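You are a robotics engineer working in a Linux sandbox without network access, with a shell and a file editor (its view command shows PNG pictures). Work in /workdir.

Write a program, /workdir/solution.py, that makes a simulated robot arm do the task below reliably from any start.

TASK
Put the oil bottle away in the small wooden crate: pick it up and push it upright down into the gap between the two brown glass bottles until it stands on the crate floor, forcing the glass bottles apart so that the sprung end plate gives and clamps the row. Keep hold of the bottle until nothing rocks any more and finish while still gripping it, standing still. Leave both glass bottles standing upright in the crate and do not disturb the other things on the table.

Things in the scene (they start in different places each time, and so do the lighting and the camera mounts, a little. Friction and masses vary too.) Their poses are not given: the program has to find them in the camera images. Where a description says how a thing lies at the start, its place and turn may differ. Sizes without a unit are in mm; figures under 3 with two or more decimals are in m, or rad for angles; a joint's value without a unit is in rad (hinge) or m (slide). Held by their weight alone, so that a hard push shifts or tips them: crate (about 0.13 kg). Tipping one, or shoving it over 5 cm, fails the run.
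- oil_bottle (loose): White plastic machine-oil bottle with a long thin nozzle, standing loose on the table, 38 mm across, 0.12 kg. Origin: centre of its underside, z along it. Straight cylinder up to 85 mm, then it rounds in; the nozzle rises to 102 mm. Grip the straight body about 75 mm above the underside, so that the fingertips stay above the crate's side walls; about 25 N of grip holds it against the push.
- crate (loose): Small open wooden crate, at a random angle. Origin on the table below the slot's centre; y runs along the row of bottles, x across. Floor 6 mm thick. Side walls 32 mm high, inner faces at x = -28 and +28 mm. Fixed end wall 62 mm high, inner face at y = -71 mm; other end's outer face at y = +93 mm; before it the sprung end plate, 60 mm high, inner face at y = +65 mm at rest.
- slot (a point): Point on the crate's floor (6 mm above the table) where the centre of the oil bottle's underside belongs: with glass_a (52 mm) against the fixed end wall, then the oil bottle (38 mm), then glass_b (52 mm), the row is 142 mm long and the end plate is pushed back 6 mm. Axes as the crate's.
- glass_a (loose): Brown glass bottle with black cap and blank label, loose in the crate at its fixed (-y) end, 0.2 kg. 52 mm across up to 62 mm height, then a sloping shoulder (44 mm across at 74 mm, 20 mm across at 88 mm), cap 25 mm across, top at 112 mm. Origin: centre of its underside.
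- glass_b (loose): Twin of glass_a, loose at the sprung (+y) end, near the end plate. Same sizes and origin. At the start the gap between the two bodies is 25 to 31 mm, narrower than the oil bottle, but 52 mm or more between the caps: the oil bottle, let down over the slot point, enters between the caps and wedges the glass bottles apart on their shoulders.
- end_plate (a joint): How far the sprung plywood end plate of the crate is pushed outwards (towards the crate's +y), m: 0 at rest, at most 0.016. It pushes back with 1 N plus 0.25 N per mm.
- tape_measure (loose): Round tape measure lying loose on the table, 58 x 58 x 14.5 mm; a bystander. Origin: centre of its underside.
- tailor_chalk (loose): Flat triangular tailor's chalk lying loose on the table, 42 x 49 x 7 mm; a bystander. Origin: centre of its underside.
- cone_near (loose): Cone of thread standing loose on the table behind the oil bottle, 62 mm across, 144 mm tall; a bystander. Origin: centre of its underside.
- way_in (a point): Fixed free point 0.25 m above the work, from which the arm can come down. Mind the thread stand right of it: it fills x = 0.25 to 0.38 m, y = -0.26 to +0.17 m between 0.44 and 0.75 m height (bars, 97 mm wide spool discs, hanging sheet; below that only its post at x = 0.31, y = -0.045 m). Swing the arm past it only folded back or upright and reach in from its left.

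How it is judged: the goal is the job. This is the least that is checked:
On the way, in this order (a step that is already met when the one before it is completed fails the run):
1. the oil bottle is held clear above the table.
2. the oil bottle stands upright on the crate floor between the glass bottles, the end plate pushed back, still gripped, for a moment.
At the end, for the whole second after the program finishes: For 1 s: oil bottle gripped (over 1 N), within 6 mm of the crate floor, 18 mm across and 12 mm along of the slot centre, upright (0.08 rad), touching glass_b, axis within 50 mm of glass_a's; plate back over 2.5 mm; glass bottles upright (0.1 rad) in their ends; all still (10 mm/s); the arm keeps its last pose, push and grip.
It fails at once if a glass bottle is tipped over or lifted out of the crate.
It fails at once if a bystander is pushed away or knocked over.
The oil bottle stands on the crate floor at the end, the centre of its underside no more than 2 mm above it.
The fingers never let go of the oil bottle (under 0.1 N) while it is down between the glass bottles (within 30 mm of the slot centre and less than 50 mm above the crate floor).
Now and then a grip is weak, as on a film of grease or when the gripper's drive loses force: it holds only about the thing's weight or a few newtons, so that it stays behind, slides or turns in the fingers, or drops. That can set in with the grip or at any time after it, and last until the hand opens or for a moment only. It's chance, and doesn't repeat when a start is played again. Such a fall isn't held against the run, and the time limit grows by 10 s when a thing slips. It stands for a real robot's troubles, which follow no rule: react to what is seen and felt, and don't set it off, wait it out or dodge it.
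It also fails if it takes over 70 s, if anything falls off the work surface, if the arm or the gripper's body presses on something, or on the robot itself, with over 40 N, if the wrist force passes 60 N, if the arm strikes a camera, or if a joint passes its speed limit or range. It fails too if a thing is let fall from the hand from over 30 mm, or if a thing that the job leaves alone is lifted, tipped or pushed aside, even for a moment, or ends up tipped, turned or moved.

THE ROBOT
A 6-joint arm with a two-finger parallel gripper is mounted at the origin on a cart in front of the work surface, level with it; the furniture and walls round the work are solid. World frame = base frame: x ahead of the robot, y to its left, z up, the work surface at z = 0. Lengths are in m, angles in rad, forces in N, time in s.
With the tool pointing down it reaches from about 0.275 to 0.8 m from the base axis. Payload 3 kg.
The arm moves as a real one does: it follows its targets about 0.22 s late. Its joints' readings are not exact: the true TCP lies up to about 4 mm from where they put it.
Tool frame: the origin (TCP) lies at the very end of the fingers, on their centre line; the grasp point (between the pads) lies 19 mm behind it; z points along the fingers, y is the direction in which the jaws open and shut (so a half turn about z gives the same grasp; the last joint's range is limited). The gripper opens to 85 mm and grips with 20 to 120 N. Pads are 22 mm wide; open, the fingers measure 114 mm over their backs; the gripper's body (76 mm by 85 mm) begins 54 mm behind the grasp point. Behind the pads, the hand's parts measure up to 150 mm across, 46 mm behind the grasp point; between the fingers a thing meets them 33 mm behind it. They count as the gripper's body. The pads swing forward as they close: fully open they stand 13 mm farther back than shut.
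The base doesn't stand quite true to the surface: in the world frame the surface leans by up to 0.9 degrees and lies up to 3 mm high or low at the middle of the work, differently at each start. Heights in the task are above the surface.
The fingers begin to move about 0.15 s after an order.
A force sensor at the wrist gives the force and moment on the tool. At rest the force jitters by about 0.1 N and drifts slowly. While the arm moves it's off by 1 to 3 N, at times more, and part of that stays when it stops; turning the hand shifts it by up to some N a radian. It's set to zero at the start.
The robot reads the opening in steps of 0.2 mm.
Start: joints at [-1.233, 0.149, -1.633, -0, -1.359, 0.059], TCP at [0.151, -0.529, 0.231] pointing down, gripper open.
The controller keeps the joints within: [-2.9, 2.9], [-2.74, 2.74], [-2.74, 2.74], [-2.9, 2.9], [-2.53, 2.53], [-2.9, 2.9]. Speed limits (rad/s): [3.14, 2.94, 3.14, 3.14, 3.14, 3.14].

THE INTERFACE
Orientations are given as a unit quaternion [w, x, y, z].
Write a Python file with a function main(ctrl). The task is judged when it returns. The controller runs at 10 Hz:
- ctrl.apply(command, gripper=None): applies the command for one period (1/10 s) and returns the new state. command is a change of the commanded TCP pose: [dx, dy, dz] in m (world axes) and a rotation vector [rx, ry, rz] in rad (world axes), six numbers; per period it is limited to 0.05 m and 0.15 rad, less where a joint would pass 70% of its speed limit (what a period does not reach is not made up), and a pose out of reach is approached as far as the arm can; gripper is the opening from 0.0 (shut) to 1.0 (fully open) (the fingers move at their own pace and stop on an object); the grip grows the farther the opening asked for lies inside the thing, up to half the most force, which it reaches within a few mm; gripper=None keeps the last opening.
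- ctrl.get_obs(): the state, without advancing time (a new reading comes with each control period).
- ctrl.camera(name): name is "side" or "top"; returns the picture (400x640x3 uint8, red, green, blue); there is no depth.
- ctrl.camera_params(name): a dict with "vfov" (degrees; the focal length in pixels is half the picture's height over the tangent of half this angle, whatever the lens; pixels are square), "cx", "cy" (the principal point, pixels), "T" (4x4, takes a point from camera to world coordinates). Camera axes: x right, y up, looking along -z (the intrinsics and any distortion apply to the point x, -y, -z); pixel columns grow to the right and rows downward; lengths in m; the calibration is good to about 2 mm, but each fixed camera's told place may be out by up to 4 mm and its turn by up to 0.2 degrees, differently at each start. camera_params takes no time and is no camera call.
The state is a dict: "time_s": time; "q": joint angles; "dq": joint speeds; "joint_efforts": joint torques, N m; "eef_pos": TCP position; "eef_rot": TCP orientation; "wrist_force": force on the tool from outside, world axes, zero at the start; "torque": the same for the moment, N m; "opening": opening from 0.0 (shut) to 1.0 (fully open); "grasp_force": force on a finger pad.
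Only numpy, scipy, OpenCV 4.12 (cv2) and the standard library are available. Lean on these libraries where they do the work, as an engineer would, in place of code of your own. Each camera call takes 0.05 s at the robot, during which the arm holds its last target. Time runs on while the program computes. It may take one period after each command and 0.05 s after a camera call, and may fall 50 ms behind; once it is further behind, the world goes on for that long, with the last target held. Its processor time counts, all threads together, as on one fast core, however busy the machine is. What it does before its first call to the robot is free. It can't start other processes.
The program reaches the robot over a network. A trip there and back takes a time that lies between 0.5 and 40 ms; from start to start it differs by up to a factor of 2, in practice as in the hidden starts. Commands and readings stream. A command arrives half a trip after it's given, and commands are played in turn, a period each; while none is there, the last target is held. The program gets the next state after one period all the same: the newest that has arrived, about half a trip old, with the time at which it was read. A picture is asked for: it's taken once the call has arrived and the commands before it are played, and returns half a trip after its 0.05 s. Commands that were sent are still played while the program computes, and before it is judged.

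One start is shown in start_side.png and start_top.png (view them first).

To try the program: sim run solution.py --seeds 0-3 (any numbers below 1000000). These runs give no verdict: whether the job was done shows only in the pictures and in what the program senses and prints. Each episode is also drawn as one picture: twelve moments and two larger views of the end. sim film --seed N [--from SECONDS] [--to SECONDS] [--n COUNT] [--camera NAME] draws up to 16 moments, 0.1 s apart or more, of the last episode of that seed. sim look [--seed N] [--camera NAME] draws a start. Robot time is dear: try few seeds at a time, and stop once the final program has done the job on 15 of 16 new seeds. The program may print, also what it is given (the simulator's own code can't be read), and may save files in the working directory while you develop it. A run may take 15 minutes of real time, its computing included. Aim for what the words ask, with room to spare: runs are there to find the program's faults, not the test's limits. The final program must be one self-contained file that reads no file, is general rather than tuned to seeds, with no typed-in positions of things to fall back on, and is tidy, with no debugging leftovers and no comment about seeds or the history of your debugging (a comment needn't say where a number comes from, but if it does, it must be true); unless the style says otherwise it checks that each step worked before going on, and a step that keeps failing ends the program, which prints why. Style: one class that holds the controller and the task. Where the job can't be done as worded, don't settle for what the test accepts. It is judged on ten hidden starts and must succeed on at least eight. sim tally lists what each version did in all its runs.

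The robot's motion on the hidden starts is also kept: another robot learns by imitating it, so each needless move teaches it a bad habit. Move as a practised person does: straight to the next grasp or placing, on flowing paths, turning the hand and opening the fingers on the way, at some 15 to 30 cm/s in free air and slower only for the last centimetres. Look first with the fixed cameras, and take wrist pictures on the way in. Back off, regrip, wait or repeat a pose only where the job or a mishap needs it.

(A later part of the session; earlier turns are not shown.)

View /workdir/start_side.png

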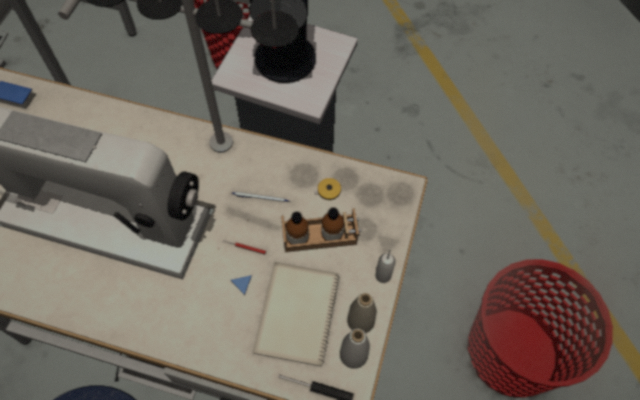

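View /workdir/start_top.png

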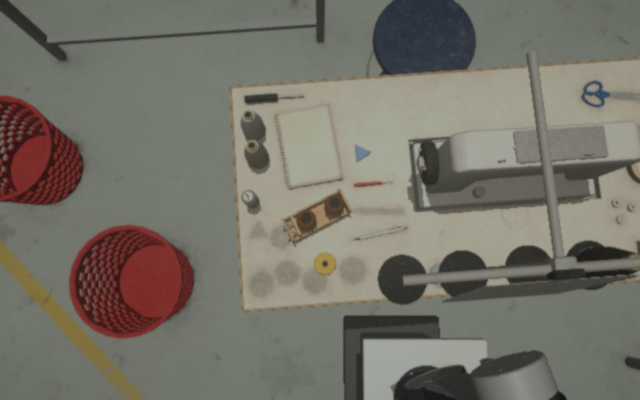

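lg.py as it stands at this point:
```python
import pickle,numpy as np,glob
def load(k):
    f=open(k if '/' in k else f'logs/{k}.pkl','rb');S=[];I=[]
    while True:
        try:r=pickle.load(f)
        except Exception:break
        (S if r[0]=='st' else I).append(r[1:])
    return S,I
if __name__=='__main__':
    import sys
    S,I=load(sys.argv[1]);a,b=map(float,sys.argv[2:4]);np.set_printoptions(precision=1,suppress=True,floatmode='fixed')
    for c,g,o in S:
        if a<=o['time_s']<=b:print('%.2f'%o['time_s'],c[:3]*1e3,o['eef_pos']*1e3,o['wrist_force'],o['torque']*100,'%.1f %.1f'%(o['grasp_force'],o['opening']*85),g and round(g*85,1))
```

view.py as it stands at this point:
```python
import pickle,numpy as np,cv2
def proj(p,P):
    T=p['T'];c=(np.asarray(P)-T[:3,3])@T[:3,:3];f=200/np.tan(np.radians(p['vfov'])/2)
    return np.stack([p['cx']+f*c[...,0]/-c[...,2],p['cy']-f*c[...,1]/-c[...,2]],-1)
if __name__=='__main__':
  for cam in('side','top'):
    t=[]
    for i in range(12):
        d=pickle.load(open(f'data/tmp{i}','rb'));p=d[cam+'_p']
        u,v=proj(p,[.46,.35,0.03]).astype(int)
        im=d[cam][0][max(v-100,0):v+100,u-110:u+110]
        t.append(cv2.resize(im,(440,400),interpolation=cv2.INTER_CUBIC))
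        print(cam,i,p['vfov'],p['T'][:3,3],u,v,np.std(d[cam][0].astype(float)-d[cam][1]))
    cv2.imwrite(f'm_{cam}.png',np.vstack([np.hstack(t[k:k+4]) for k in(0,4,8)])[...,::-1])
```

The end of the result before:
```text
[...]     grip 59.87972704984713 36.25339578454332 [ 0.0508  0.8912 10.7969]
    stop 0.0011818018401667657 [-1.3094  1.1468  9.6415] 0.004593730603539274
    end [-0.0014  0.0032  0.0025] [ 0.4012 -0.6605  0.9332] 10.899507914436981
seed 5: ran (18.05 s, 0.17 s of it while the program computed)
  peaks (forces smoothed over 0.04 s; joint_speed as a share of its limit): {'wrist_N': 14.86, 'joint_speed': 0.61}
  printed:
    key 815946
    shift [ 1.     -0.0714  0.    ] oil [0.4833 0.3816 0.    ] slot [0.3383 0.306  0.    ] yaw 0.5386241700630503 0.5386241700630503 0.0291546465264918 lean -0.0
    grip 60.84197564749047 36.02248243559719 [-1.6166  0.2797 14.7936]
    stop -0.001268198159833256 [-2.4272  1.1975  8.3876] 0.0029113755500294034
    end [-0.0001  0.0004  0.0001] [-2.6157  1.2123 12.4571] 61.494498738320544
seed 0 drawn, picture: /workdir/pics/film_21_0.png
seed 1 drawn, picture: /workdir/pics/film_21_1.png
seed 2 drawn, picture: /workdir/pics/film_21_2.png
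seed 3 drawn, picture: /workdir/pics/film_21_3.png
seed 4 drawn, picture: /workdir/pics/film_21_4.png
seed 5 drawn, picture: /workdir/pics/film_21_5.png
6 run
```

```bash
cd /workdir; python3 lg.py 973155 6.5 20; echo; python3 lg.py 292220 6.5 20
```

```bash
cd /workdir; cat > crops.py <<'E'
import sys,cv2,numpy as np
from lg import load
from view import proj
rows=[]
for k in sys.argv[1:]:
    S,I=load(k);r=[]
    for n,im,p,o in I[2:]:
        u,v=proj(p,o['eef_pos']+[0,0,.03]).astype(int);w=45 
        r.append(cv2.convertScaleAbs(cv2.resize(im[v-55:v+35,u-w:u+w],None,fx=4,fy=4,interpolation=cv2.INTER_CUBIC),alpha=1.7))
    rows.append(np.vstack(r))
cv2.imwrite('a.png',np.hstack(rows)[...,::-1])
E
python3 crops.py 209182 973155 395142 679333 292220 815946
```

View /workdir/a.png

```text
6.53 [0.0 0.0 0.0] [497.8 447.2  59.6] [ 0.4  0.5 -0.1] [1.8 3.0 0.8] 0.0 69.5 33.5
6.63 [0.0 0.0 0.0] [497.8 447.2  59.2] [0.5 0.5 0.1] [1.5 3.4 0.2] 0.0 55.4 33.5
6.73 [0.0 0.0 0.0] [497.8 447.2  59.0] [0.3 0.3 0.2] [1.3 2.7 0.9] 0.0 40.4 33.5
6.83 [0.0 0.0 0.0] [498.1 447.3  59.2] [-1.7  1.7 16.3] [15.0 30.9 -1.1] 60.6 36.0 33.5
6.93 [0.0 0.0 0.0] [498.1 447.2  59.1] [-0.2  1.2  7.3] [-12.5  10.2   2.3] 60.5 36.0 33.5
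7.03 [0.0 0.0 0.0] [498.0 447.1  59.0] [0.3 0.1 0.2] [-10.9   7.7   0.6] 37.3 36.5 33.5
7.29 [0.0 0.0 2.9] [498.0 447.1  58.9] [ 0.3  0.2 -0.7] [-1.9  5.9  2.3] 28.3 36.7 None
7.39 [0.0 0.0 8.4] [498.0 447.1  59.0] [ 0.2  0.3 -0.7] [-2.8  6.9  0.5] 28.3 36.7 None
7.49 [-0.0 -0.0 14.1] [497.9 447.0  59.0] [ 1.0  1.0 -0.1] [10.4 -6.0  1.3] 28.2 36.7 None
7.59 [ 0.0  0.0 19.8] [495.2 444.0  61.3] [-0.1  0.3 -3.1] [3.3 5.3 1.3] 28.0 36.7 None
7.69 [-0.0  0.0 25.3] [494.6 443.1  74.2] [-0.4 -1.0 -2.6] [ 2.3  7.2 -0.6] 28.0 36.7 None
7.79 [ 0.0  0.0 27.2] [496.9 445.0  96.3] [-0.9 -0.5 -0.2] [4.5 3.9 1.3] 28.0 36.7 None
7.89 [-1.2 -3.2 26.7] [497.9 445.6 120.3] [ 0.1  1.1 -2.3] [3.7 3.6 0.8] 28.0 36.7 None
7.99 [ -6.6 -17.6  18.9] [497.8 445.0 145.2] [-0.7  1.7 -0.1] [11.4  5.9  2.0] 28.0 36.7 None
8.09 [ -8.9 -23.7   8.4] [496.4 439.8 169.5] [-0.8  1.1 -3.6] [ 4.5 12.6  1.1] 28.0 36.7 None
8.19 [ -8.6 -22.9   2.9] [494.2 429.0 192.6] [ 0.6  2.8 -1.5] [12.5  1.1  0.9] 28.1 36.7 None
8.29 [ -7.9 -20.9   0.4] [487.4 410.0 205.6] [-1.0  1.5  0.2] [4.5 3.1 0.7] 28.1 36.7 None
8.39 [ -7.0 -18.7  -0.7] [478.9 388.1 211.9] [ 0.3  0.1 -0.5] [2.7 5.3 1.2] 28.0 36.7 None
8.49 [ -6.2 -16.4  -1.7] [469.8 366.1 214.7] [ 0.5  0.6 -2.5] [-0.4  8.1  0.2] 28.0 36.7 None
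8.59 [ -5.3 -14.1  -2.7] [462.5 346.9 215.3] [-0.3  1.2 -2.0] [1.2 5.4 1.3] 28.0 36.7 None
8.69 [ -4.3 -11.5  -3.9] [456.2 329.9 214.3] [-0.0  0.1 -2.4] [1.7 4.3 0.1] 28.0 36.7 None
8.79 [-3.3 -8.7 -5.1] [450.6 315.1 212.1] [ 0.8 -0.0 -1.8] [0.9 5.6 2.9] 28.0 36.7 None
8.89 [-2.0 -5.4 -5.9] [445.9 302.8 208.6] [-0.5 -0.5 -2.2] [0.8 5.9 0.5] 28.0 36.7 None
8.99 [-0.8 -2.2 -5.3] [442.1 293.7 203.9] [ 0.0 -0.3 -1.5] [0.5 5.9 0.8] 28.0 36.7 None
9.09 [-0.2 -0.5 -3.5] [439.1 287.9 197.5] [-0.1  0.0 -2.1] [0.6 7.1 1.2] 28.0 36.7 None
9.19 [-0.0 -0.0 -1.2] [437.2 284.1 191.6] [ 0.5  0.2 -1.1] [0.5 5.0 0.5] 28.0 36.7 None
9.29 [0.0 0.0 0.0] [436.2 282.4 187.4] [ 0.4  1.0 -1.8] [0.6 5.2 0.3] 28.0 36.7 None
9.39 [0.0 0.0 0.0] [435.8 281.7 185.2] [-0.0  0.4 -1.9] [2.7 4.3 0.8] 28.0 36.7 None
9.49 [0.0 0.0 0.0] [435.6 281.5 184.3] [ 0.2  0.5 -1.8] [3.0 3.9 1.2] 28.0 36.7 None
9.68 [ 0.0  0.0 -6.0] [435.4 281.3 183.5] [ 0.4  0.5 -1.4] [2.4 3.8 1.2] 28.0 36.7 None
9.78 [ 0.0  0.0 -6.0] [435.5 281.5 182.5] [-0.0  0.3 -0.9] [3.7 4.5 1.6] 28.0 36.7 None
9.88 [ 0.0  0.0 -6.0] [435.8 281.7 180.2] [ 0.3  0.3 -1.2] [2.2 5.1 0.7] 28.0 36.7 None
9.97 [ 0.0  0.0 -6.0] [436.0 281.9 176.9] [-0.0  0.5 -1.5] [2.8 4.9 0.7] 28.0 36.7 None
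10.07 [ 0.0  0.0 -5.0] [435.8 281.9 170.6] [ 0.9  0.4 -1.2] [1.8 4.3 0.6] 28.0 36.7 None
10.18 [ 0.0  0.0 -4.0] [435.4 281.7 163.3] [ 0.4  0.9 -1.1] [2.7 4.2 0.5] 28.0 36.7 None
10.28 [ 0.0  0.0 -3.2] [435.1 281.6 157.2] [ 0.5 -0.4 -1.2] [1.5 5.0 0.0] 28.0 36.7 None
10.38 [ 0.0 -0.0 -3.0] [435.1 281.6 152.5] [ 0.6  0.3 -1.4] [1.6 4.9 0.4] 28.0 36.7 None
10.47 [ 0.0  0.0 -3.0] [435.0 281.6 148.8] [ 0.7  0.3 -1.6] [2.0 6.0 1.1] 28.0 36.7 None
10.57 [ 0.0  0.0 -3.0] [435.0 281.7 145.6] [ 0.2  0.5 -1.9] [2.5 3.9 1.0] 28.0 36.7 None
10.68 [ 0.0  0.0 -3.0] [435.0 281.7 142.4] [ 0.1  0.0 -1.3] [-0.3  1.6  1.2] 27.5 36.7 None
10.78 [ 0.0  0.0 -3.0] [435.0 281.8 139.4] [-0.3  1.1 -0.5] [ 4.2  7.5 -0.1] 26.5 36.7 None
10.88 [-0.0  0.0 -3.0] [434.9 281.8 136.3] [ 0.0  0.6 -0.9] [3.4 7.0 0.9] 26.5 36.7 None
10.97 [ 0.0  0.0 -3.0] [434.9 281.8 133.2] [ 0.5  0.4 -0.6] [2.2 3.7 0.5] 26.0 36.7 None
11.07 [ 0.0  0.0 -3.0] [434.9 281.9 130.3] [-0.2  0.7  0.9] [6.6 4.4 1.8] 26.9 36.7 None
11.18 [ 0.0  0.0 -3.0] [435.2 281.6 127.4] [0.1 0.1 0.3] [-1.9  1.8  1.7] 28.3 36.7 None
11.28 [ 0.0  0.0 -3.0] [435.2 281.5 124.4] [ 0.4  0.9 -0.8] [4.9 3.2 1.3] 28.4 36.7 None
11.38 [ 0.0  0.0 -3.0] [435.1 281.5 121.2] [ 0.7  0.8 -0.4] [7.4 1.9 3.1] 28.4 36.7 None
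11.47 [ 0.0  0.0 -3.0] [435.1 281.5 118.2] [ 0.6  0.3 -1.0] [6.1 1.6 1.1] 28.4 36.7 None
11.57 [ 0.0  0.0 -3.0] [435.3 281.3 115.3] [ 0.2  0.6 -0.7] [7.5 2.8 1.2] 28.1 36.7 None
11.68 [ 0.0  0.0 -3.0] [435.4 281.3 112.3] [ 0.1  0.1 -0.9] [8.3 2.5 1.6] 28.2 36.7 None
11.78 [ 0.0  0.0 -3.0] [435.3 281.3 109.3] [ 0.4  0.7 -0.8] [ 4.9 -0.0  1.3] 28.3 36.7 None
11.88 [ 0.0  0.0 -3.0] [435.3 281.3 106.3] [ 0.1  0.4 -0.3] [ 4.8 -0.6  1.6] 28.3 36.7 None
11.97 [ 0.0  0.0 -3.0] [435.2 281.4 103.3] [ 0.8 -0.4 -0.4] [ 3.8 -3.7  1.2] 28.3 36.7 None
12.07 [ 0.1 -0.0 -2.5] [435.2 281.4 100.3] [ 1.1  0.6 -1.2] [ 2.1 -5.5  2.1] 28.3 36.7 None
12.18 [ 0.0 -0.0 -2.1] [435.3 281.3  97.5] [ 0.2  0.8 -0.6] [7.7 1.3 2.3] 28.3 36.7 None
12.28 [ 0.0  0.0 -1.8] [435.3 281.2  94.9] [ 0.2  0.8 -0.8] [5.3 3.5 2.0] 28.3 36.5 None
12.38 [ 0.0  0.0 -1.5] [435.3 281.2  92.6] [ 0.1  0.2 -0.8] [4.3 4.5 1.3] 28.3 36.5 None
12.47 [ 0.0  0.0 -1.3] [435.3 281.3  90.7] [-0.1  0.5 -0.5] [3.8 4.6 1.8] 28.3 36.5 None
12.57 [ 0.0  0.0 -1.1] [435.3 281.3  89.1] [ 0.3  0.7 -0.2] [3.0 4.6 3.2] 28.3 36.5 None
12.68 [ 0.0  0.0 -1.0] [435.3 281.3  87.7] [0.3 0.8 0.0] [3.5 2.9 3.0] 28.3 36.5 None
12.78 [ 0.0  0.0 -1.0] [435.3 281.4  86.5] [ 0.1  0.4 -0.3] [2.2 1.7 1.9] 28.3 36.5 None
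12.88 [ 0.0  0.0 -1.0] [435.3 281.4  85.5] [ 0.5  0.5 -0.7] [3.3 0.9 0.6] 28.3 36.5 None
12.97 [ 0.0  0.0 -1.0] [435.2 281.4  84.4] [ 0.7  0.4 -0.4] [2.2 2.1 1.9] 28.3 36.5 None
13.07 [ 0.0  0.0 -1.0] [435.4 281.2  83.4] [-0.3  1.3 -0.4] [12.9 12.7  2.0] 28.3 36.5 None
13.18 [-0.0  0.0 -1.0] [435.4 281.0  82.4] [-0.9  1.4 -0.1] [14.0 23.3  0.7] 28.3 36.5 None
13.28 [-0.1  0.1 -1.0] [435.4 281.0  81.3] [-0.6  1.2 -0.4] [12.8 21.8  1.9] 28.3 36.5 None
13.38 [-0.1  0.0 -1.0] [435.6 280.8  80.4] [-1.1  1.7 -0.1] [19.6 29.9  1.3] 28.3 36.5 None
13.47 [-0.2  0.1 -1.0] [435.6 280.7  79.4] [-1.1  1.0 -0.1] [14.1 21.9  2.4] 28.3 36.5 None
13.57 [-0.1  0.1 -1.0] [435.5 280.7  78.4] [-0.7  0.9 -0.3] [12.1 19.1  1.6] 28.3 36.5 None
13.68 [-0.1  0.0 -1.0] [435.5 280.8  77.4] [-0.3  0.7 -0.4] [ 8.6 13.5  1.4] 28.3 36.5 None
13.78 [ 0.0  0.0 -1.0] [435.5 280.7  76.4] [ 0.1  0.7 -0.6] [5.3 9.3 1.6] 28.3 36.5 None
13.88 [ 0.0  0.0 -1.0] [435.4 280.7  75.4] [ 0.3  0.6 -0.6] [3.6 6.2 1.3] 28.3 36.5 None
13.97 [ 0.0  0.0 -1.0] [435.4 280.7  74.4] [ 0.3  0.6 -0.6] [1.5 2.5 0.4] 28.3 36.5 None
14.07 [ 0.0  0.0 -1.0] [435.4 280.7  73.4] [ 0.5  0.5 -0.6] [ 0.5 -0.8  1.5] 28.3 36.5 None
14.18 [ 0.0  0.0 -1.0] [435.3 280.7  72.4] [ 0.8  0.4 -0.2] [-1.0 -2.2  1.2] 28.3 36.5 None
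14.28 [ 0.0  0.0 -0.9] [435.3 280.8  71.4] [ 0.6  0.3 -0.4] [-0.9 -5.9  1.0] 28.3 36.5 None
14.38 [ 0.0  0.0 -0.7] [435.3 280.8  70.4] [ 0.5  0.2 -0.5] [-1.8 -6.1  0.7] 28.3 36.5 None
14.47 [ 0.0  0.0 -0.5] [435.3 280.8  69.5] [ 0.6  0.5 -1.0] [-3.4 -7.4  0.6] 28.3 36.5 None
14.57 [ 0.0  0.0 -0.4] [435.3 280.7  68.8] [-0.8  1.6 -0.6] [16.9 20.2  0.1] 28.3 36.5 None
14.68 [-0.1  0.1 -0.4] [435.3 280.6  68.2] [-0.4  1.1 -0.6] [11.8 17.5  1.8] 28.3 36.5 None
14.78 [-0.0  0.0 -0.4] [435.1 280.9  67.7] [ 1.6 -0.4 -1.2] [-14.9 -15.4   1.2] 28.2 36.5 None
14.88 [ 0.2 -0.1 -0.4] [435.0 281.3  67.5] [ 1.6 -1.1  2.0] [-34.3 -17.3   0.1] 28.7 36.5 None
14.97 [ 0.2 -0.1 -0.4] [435.0 281.6  67.3] [ 0.9 -1.0  2.7] [-34.3  -5.1   1.2] 29.0 36.5 None
15.07 [0.0 0.0 1.6] [434.9 281.7  66.9] [-0.0 -0.5  3.0] [-26.5  12.6   1.6] 29.3 36.5 None
15.18 [0.0 0.0 0.0] [434.9 281.7  66.8] [-0.1 -0.3  2.9] [-19.1  11.3   1.6] 29.4 36.5 None
15.28 [0.0 0.0 0.0] [434.9 281.7  66.8] [-0.2 -0.3  2.8] [-19.7  10.4   2.0] 29.4 36.5 None
15.38 [0.0 0.0 0.0] [434.9 281.6  66.8] [-0.1 -0.4  2.9] [-19.2  10.1   2.6] 29.4 36.5 None
15.47 [0.0 0.0 0.0] [434.9 281.6  66.8] [-0.1 -0.4  2.8] [-19.5  10.9   2.2] 29.4 36.5 None
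15.57 [0.0 0.0 0.0] [434.9 281.7  66.8] [-0.1 -0.4  2.9] [-19.7  10.8   2.2] 29.4 36.5 None
15.68 [0.0 0.0 0.0] [434.9 281.6  66.8] [-0.1 -0.4  2.9] [-19.3  11.9   1.6] 29.4 36.5 None
15.78 [0.0 0.0 0.0] [434.9 281.7  66.8] [-0.0 -0.3  2.8] [-20.2   9.9   1.7] 29.4 36.5 None
15.88 [0.0 0.0 0.0] [434.9 281.6  66.8] [-0.1 -0.4  2.8] [-18.5  10.6   2.6] 29.4 36.5 None
15.97 [0.0 0.0 0.0] [434.9 281.7  66.8] [-0.1 -0.3  2.9] [-19.9  11.6   1.7] 29.4 36.5 None
16.07 [0.0 0.0 0.0] [434.9 281.6  66.8] [-0.1 -0.3  2.9] [-18.5  10.2   0.7] 29.4 36.5 None

6.51 [0.0 0.0 0.0] [538.4 436.4  60.6] [ 0.5  0.1 -0.3] [-0.3 -0.5 -0.4] 0.0 72.0 33.5
6.61 [0.0 0.0 0.0] [538.4 436.4  59.5] [ 0.4 -0.0  0.1] [ 0.1 -0.6 -0.1] 0.0 69.5 33.5
6.71 [0.0 0.0 0.0] [538.5 436.5  59.1] [ 0.4 -0.2  0.2] [-0.1 -1.4  0.4] 0.0 55.4 33.5
6.81 [0.0 0.0 0.0] [538.8 436.4  59.0] [0.7 0.8 0.8] [11.1 -9.8 -0.8] 0.3 40.4 33.5
6.91 [0.0 0.0 0.0] [539.0 436.2  59.1] [ 0.2  1.1 10.6] [15.3 15.9 -1.0] 59.9 36.3 33.5
7.01 [0.0 0.0 0.0] [539.1 436.3  59.2] [ 0.3  1.0 10.8] [13.5 16.9 -0.0] 59.9 36.3 33.5
7.11 [0.0 0.0 0.0] [539.0 436.2  59.2] [ 0.1  0.9 10.8] [12.9 16.2 -1.0] 59.9 36.3 33.5
7.36 [0.0 0.0 3.0] [539.0 436.2  59.2] [ 0.2  1.0 10.8] [15.5 15.1 -1.4] 59.9 36.3 None
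7.46 [0.0 0.0 8.9] [539.0 436.3  59.2] [ 0.2  1.0 10.8] [14.0 15.2 -1.4] 59.9 36.3 None
7.56 [-0.0 -0.0 14.8] [539.0 436.3  59.2] [ 0.9  1.8 10.6] [32.1  2.6 -2.1] 59.9 36.3 None
7.66 [ 0.0  0.0 20.8] [536.5 434.0  60.9] [ 0.6  1.1 -2.1] [ 1.2 -2.8 -0.6] 60.0 36.3 None
7.76 [ 0.0  0.0 26.4] [534.8 432.5  73.4] [ 0.7 -1.3 -2.3] [-1.7  0.4 -1.2] 60.0 36.3 None
7.86 [ 0.0  0.0 27.8] [537.1 434.5  96.7] [ 1.3  0.6 -0.7] [ 1.0 -3.4  0.6] 60.0 36.3 None
7.96 [-4.4 -4.2 26.6] [538.1 435.3 121.8] [ 0.1  2.0 -1.1] [ 1.2 -3.5 -0.8] 60.0 36.3 None
8.06 [-15.8 -15.1  16.6] [537.2 434.5 147.2] [ 1.7 -0.1 -1.0] [ 3.9 -6.2  1.2] 60.0 36.3 None
8.16 [-19.3 -18.5   7.2] [533.0 430.8 172.4] [ 2.2 -1.8  0.1] [ 7.7 -9.7 -0.3] 60.0 36.3 None
8.26 [-18.7 -17.8   2.5] [523.2 421.3 193.4] [1.8 1.3 0.7] [ 5.4 -7.5  0.3] 60.0 36.3 None
8.36 [-17.0 -16.2   0.3] [506.9 405.4 204.8] [ 0.2  1.7 -0.6] [ 1.8 -3.4 -0.3] 60.0 36.3 None
8.46 [-15.2 -14.5  -0.8] [488.0 387.4 210.8] [-1.6  0.9 -0.6] [-1.8  2.9  0.5] 60.0 36.3 None
8.56 [-13.4 -12.7  -1.7] [470.8 371.1 213.4] [-1.7 -0.1 -1.7] [-0.8 -0.8  0.5] 60.0 36.3 None
8.66 [-11.5 -10.9  -2.7] [455.4 356.4 213.9] [ 1.2 -0.6 -0.8] [-2.5  1.1  0.5] 60.0 36.3 None
8.76 [-9.4 -9.0 -3.8] [441.5 343.1 212.9] [ 0.7  1.0 -1.9] [-1.8  0.0 -0.1] 60.0 36.3 None
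8.86 [-7.2 -6.9 -4.9] [429.5 331.6 210.7] [-0.4  0.2 -1.0] [-2.0  1.6 -1.8] 60.0 36.3 None
8.96 [-4.6 -4.4 -5.8] [419.4 322.0 207.3] [ 1.6  0.5 -0.9] [-1.8  0.4 -0.5] 60.0 36.3 None
9.06 [-2.0 -1.9 -5.5] [411.6 314.6 202.9] [-0.2  0.0 -0.2] [-2.1  1.8 -1.0] 60.0 36.3 None
9.16 [-0.5 -0.5 -3.6] [406.2 309.4 197.9] [-0.1 -0.2 -0.6] [-1.3  2.6 -0.9] 60.0 36.3 None
9.26 [-0.0 -0.0 -1.2] [403.2 306.5 192.7] [ 0.6 -0.5 -1.2] [-1.6  1.5 -0.6] 60.0 36.3 None
9.36 [0.0 0.0 0.0] [401.4 304.8 188.1] [ 0.4 -0.0 -0.8] [-0.8  0.7 -0.6] 60.0 36.3 None
9.46 [0.0 0.0 0.0] [400.5 304.0 185.5] [ 0.2 -0.1 -0.8] [-1.1 -0.4  0.3] 60.0 36.3 None
9.56 [0.0 0.0 0.0] [400.2 303.7 184.5] [ 0.3 -0.1 -0.9] [-0.0 -1.3 -0.2] 60.0 36.3 None
9.73 [ 0.0  0.0 -6.0] [400.0 303.5 183.9] [ 0.3 -0.1 -0.9] [-0.0 -1.0 -1.6] 60.0 36.3 None
9.83 [ 0.0  0.0 -6.0] [400.1 303.6 182.9] [ 0.6 -0.1 -1.1] [-0.2 -0.0 -0.5] 60.0 36.3 None
9.93 [ 0.0  0.0 -6.0] [400.4 303.8 180.5] [ 0.4 -0.4 -1.0] [-0.5  0.2  0.3] 60.0 36.3 None
10.03 [ 0.0  0.0 -6.0] [400.5 303.9 176.7] [-0.5 -0.3 -1.0] [-0.4 -0.7  0.2] 60.0 36.3 None
10.13 [ 0.0  0.0 -5.0] [400.3 303.8 170.0] [ 0.1  0.2 -0.9] [0.9 0.3 0.5] 60.0 36.3 None
10.23 [ 0.0  0.0 -4.0] [400.0 303.5 162.9] [ 0.3  1.2 -1.3] [-0.9  0.5 -0.2] 60.0 36.3 None
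10.33 [ 0.0  0.0 -3.2] [399.9 303.4 157.1] [-0.2 -0.1 -1.7] [-0.5  1.0 -0.4] 60.0 36.3 None
10.43 [ 0.0  0.0 -3.0] [399.8 303.3 152.5] [-0.2  0.4 -1.2] [-1.6  1.6 -1.4] 60.0 36.3 None
10.53 [-0.0  0.0 -3.0] [399.8 303.3 148.9] [-0.1 -0.1 -1.5] [ 0.0 -0.8  1.5] 60.0 36.3 None
10.63 [ 0.0  0.0 -3.0] [399.9 303.4 145.6] [-0.3 -0.3 -1.5] [-0.4 -0.3 -0.8] 60.0 36.3 None
10.73 [ 0.0  0.0 -3.0] [399.9 303.4 142.5] [ 0.1 -0.6 -1.6] [ 0.2 -0.4 -0.4] 60.0 36.3 None
10.83 [ 0.0  0.0 -3.0] [399.9 303.3 139.5] [ 0.8 -0.8 -1.0] [-14.5  -7.3  -0.9] 60.1 36.3 None
10.93 [ 0.0 -0.0 -3.0] [399.8 303.3 136.4] [ 0.6 -0.1 -0.9] [-11.5  -5.9   0.0] 60.0 36.3 None
11.03 [ 0.0  0.0 -3.0] [399.9 303.3 133.4] [ 0.9 -1.1  0.6] [-29.5 -12.8   0.1] 60.1 36.3 None
11.13 [ 0.0 -0.1 -3.0] [399.9 303.3 130.4] [ 0.6 -1.0  0.8] [-31.0 -12.9  -0.9] 60.1 36.3 None
11.23 [ 0.0 -0.1 -3.0] [400.0 303.5 127.6] [-0.4  1.0  2.6] [23.2  8.8  0.7] 60.3 36.3 None
11.33 [-0.0  0.1 -3.0] [400.2 303.8 124.8] [-0.6  1.8  2.8] [47.1 10.0  1.1] 60.4 36.3 None
11.43 [-0.1  0.3 -3.0] [399.9 303.5 121.5] [-0.9  2.6  0.3] [56.9 22.7  1.3] 60.2 36.3 None
11.53 [-0.1  0.4 -3.0] [399.7 303.4 118.2] [-1.0  2.9  0.3] [57.3 26.3  0.9] 60.2 36.3 None
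11.63 [-0.1  0.4 -3.0] [399.8 303.4 115.2] [-0.8  1.9  0.1] [48.8 24.9  0.0] 60.2 36.3 None
11.73 [-0.1  0.3 -3.0] [399.8 303.6 112.3] [-0.4  2.0  0.3] [32.3 15.3 -0.5] 60.2 36.3 None
11.83 [-0.1  0.3 -3.0] [399.7 303.7 109.2] [-0.9  1.2  0.5] [28.7 14.8 -1.6] 60.2 36.3 None
11.93 [-0.1  0.2 -3.0] [399.8 303.8 106.2] [-0.8  1.3  1.1] [29.5 15.5 -0.7] 60.2 36.3 None
12.03 [-0.1  0.2 -3.0] [399.9 303.9 103.2] [-0.5  1.1  0.6] [33.6 18.1  0.7] 60.2 36.3 None
12.13 [-0.1  0.2 -2.5] [400.0 304.0 100.3] [-0.7  1.9  0.6] [38.0 18.9  1.1] 60.2 36.3 None
12.23 [-0.1  0.3 -2.1] [400.0 304.0  97.4] [-0.9  2.4  0.3] [41.8 20.7 -1.4] 60.2 36.3 None
12.33 [-0.1  0.4 -1.8] [400.1 304.1  94.8] [-0.5  1.9  1.2] [37.4 18.0  0.8] 60.2 36.3 None
12.43 [-0.1  0.3 -1.5] [399.5 304.5  92.5] [ 0.8 -2.3 -0.5] [-50.3 -22.0   0.4] 60.1 36.3 None
12.53 [ 0.1 -0.3 -1.3] [398.9 305.0  90.4] [ 0.9 -2.2 -0.6] [-43.6 -15.9   0.1] 60.1 36.3 None
12.63 [ 0.1 -0.3 -1.1] [398.7 305.7  88.9] [ 0.9 -1.6 -0.2] [-42.0 -14.8   0.3] 60.1 36.3 None
12.73 [ 0.1 -0.2 -1.0] [398.6 305.9  87.6] [ 0.8 -1.6 -0.4] [-44.0 -16.2  -0.2] 60.1 36.3 None
12.83 [ 0.1 -0.2 -1.0] [398.6 306.0  86.5] [ 1.1 -1.9 -0.5] [-44.0 -16.5   0.3] 60.1 36.3 None
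12.93 [ 0.1 -0.3 -1.0] [398.6 306.0  85.4] [ 0.6 -1.9 -0.2] [-43.0 -15.8   0.0] 60.1 36.3 None
13.03 [ 0.1 -0.2 -1.0] [398.6 306.0  84.4] [ 0.9 -1.5 -0.1] [-41.6 -15.5  -0.2] 60.1 36.3 None
13.13 [ 0.1 -0.2 -1.0] [398.6 305.9  83.4] [ 0.7 -1.6 -0.5] [-37.5 -14.6   0.4] 60.1 36.3 None
13.23 [ 0.1 -0.2 -1.0] [398.5 305.9  82.4] [ 0.7 -1.0 -0.2] [-34.1 -12.2  -1.0] 60.1 36.3 None
13.33 [ 0.0 -0.1 -1.0] [398.5 305.9  81.4] [ 0.1 -0.8  0.0] [-29.7 -12.3  -0.2] 60.1 36.3 None
13.43 [ 0.0  0.0 -1.0] [398.4 305.8  80.4] [ 0.7 -0.4 -0.2] [-26.4 -10.4   0.0] 60.1 36.3 None
13.53 [ 0.0  0.0 -1.0] [398.4 305.8  79.4] [ 0.4 -0.8 -0.3] [-25.3  -8.2  -0.3] 60.1 36.3 None
13.63 [ 0.0 -0.0 -1.0] [398.4 305.8  78.3] [ 0.3 -0.4 -0.2] [-23.4  -7.5  -0.5] 60.1 36.3 None
13.73 [ 0.0  0.0 -1.0] [398.4 305.8  77.4] [ 0.3 -0.6 -0.2] [-21.2  -7.9   0.7] 60.1 36.3 None
13.83 [ 0.0  0.0 -1.0] [398.4 305.8  76.3] [ 0.6 -0.5 -0.1] [-20.4  -6.2  -0.5] 60.1 36.3 None
13.93 [ 0.0  0.0 -1.0] [398.4 305.8  75.4] [ 0.3 -0.4 -0.1] [-18.7  -6.6  -0.9] 60.1 36.3 None
14.03 [ 0.0  0.0 -1.0] [398.4 305.8  74.3] [ 0.3 -0.3  0.1] [-18.2  -5.6  -0.8] 60.1 36.3 None
14.13 [ 0.0  0.0 -1.0] [398.5 305.7  73.4] [-0.5  1.7  0.5] [17.3 13.6 -0.3] 60.1 36.3 None
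14.23 [-0.1  0.3 -1.0] [398.9 305.5  72.5] [-1.0  2.1  0.7] [31.2 19.2 -0.5] 60.2 36.3 None
14.33 [-0.1  0.4 -0.9] [399.1 305.3  71.5] [-1.2  2.1  0.4] [31.6 17.0 -0.1] 60.2 36.3 None
14.43 [-0.1  0.4 -0.7] [399.1 305.2  70.5] [-0.7  2.0  0.9] [33.5 16.4  0.6] 60.2 36.3 None
14.53 [-0.1  0.3 -0.5] [399.1 305.3  69.6] [-0.8  2.2  1.1] [34.0 18.1  0.8] 60.2 36.3 None
14.63 [-0.1  0.4 -0.4] [399.1 305.3  68.8] [-0.9  2.4  1.0] [32.7 18.1  0.2] 60.2 36.3 None
14.73 [-0.1  0.4 -0.4] [399.2 305.3  68.2] [-0.9  2.1  0.5] [28.5 18.2 -0.4] 60.2 36.3 None
14.83 [-0.1  0.4 -0.4] [399.2 305.4  67.7] [-0.9  1.6  0.7] [24.4 17.2 -0.4] 60.2 36.3 None
14.93 [-0.1  0.3 -0.4] [399.3 305.4  67.2] [-0.8  1.5  0.5] [18.9 14.7  1.7] 60.2 36.3 None
15.03 [-0.1  0.2 -0.4] [399.3 305.4  66.8] [-0.6  1.3  0.5] [14.7 13.2 -0.5] 60.2 36.3 None
15.13 [-0.1  0.2 -0.4] [399.4 305.5  66.6] [-1.1  1.0  8.7] [ 8.2 35.8  0.2] 61.0 36.3 None
15.23 [0.0 0.0 1.3] [399.4 305.5  66.6] [-1.5  0.7 13.0] [-0.2 52.9  1.3] 61.4 36.3 None
15.33 [0.0 0.0 0.0] [399.4 305.5  66.6] [-1.4  0.7 13.0] [ 1.2 51.8  1.0] 61.4 36.3 None
15.43 [0.0 0.0 0.0] [399.4 305.5  66.6] [-1.5  0.8 13.1] [ 0.8 50.1  1.9] 61.4 36.3 None
15.53 [0.0 0.0 0.0] [399.4 305.5  66.6] [-1.5  0.8 12.9] [ 2.3 48.2  3.2] 61.4 36.3 None
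15.63 [0.0 0.0 0.0] [399.4 305.5  66.6] [-1.5  0.8 13.1] [ 2.4 48.9  2.5] 61.4 36.3 None
15.73 [0.0 0.0 0.0] [399.4 305.5  66.6] [-1.4  0.8 13.0] [ 3.3 49.5  1.7] 61.4 36.3 None
15.83 [0.0 0.0 0.0] [399.4 305.5  66.6] [-1.5  0.8 13.1] [ 1.4 48.6  2.4] 61.4 36.3 None
15.93 [0.0 0.0 0.0] [399.4 305.5  66.5] [1.0 2.1 1.7] [ 40.8 -17.1   1.2] 60.8 36.3 None
16.03 [0.0 0.0 0.0] [399.1 305.8  66.5] [ 0.7 -1.1 -0.4] [-16.3 -12.3   1.1] 11.9 37.4 None
16.13 [0.0 0.0 0.0] [398.6 306.4  66.5] [ 1.2 -0.8 -0.0] [-14.1 -20.8   0.8] 11.1 37.4 None
16.23 [0.0 0.0 0.0] [398.2 307.0  66.5] [ 0.7 -0.8  0.0] [-12.7 -20.2   1.3] 10.9 37.4 None
```

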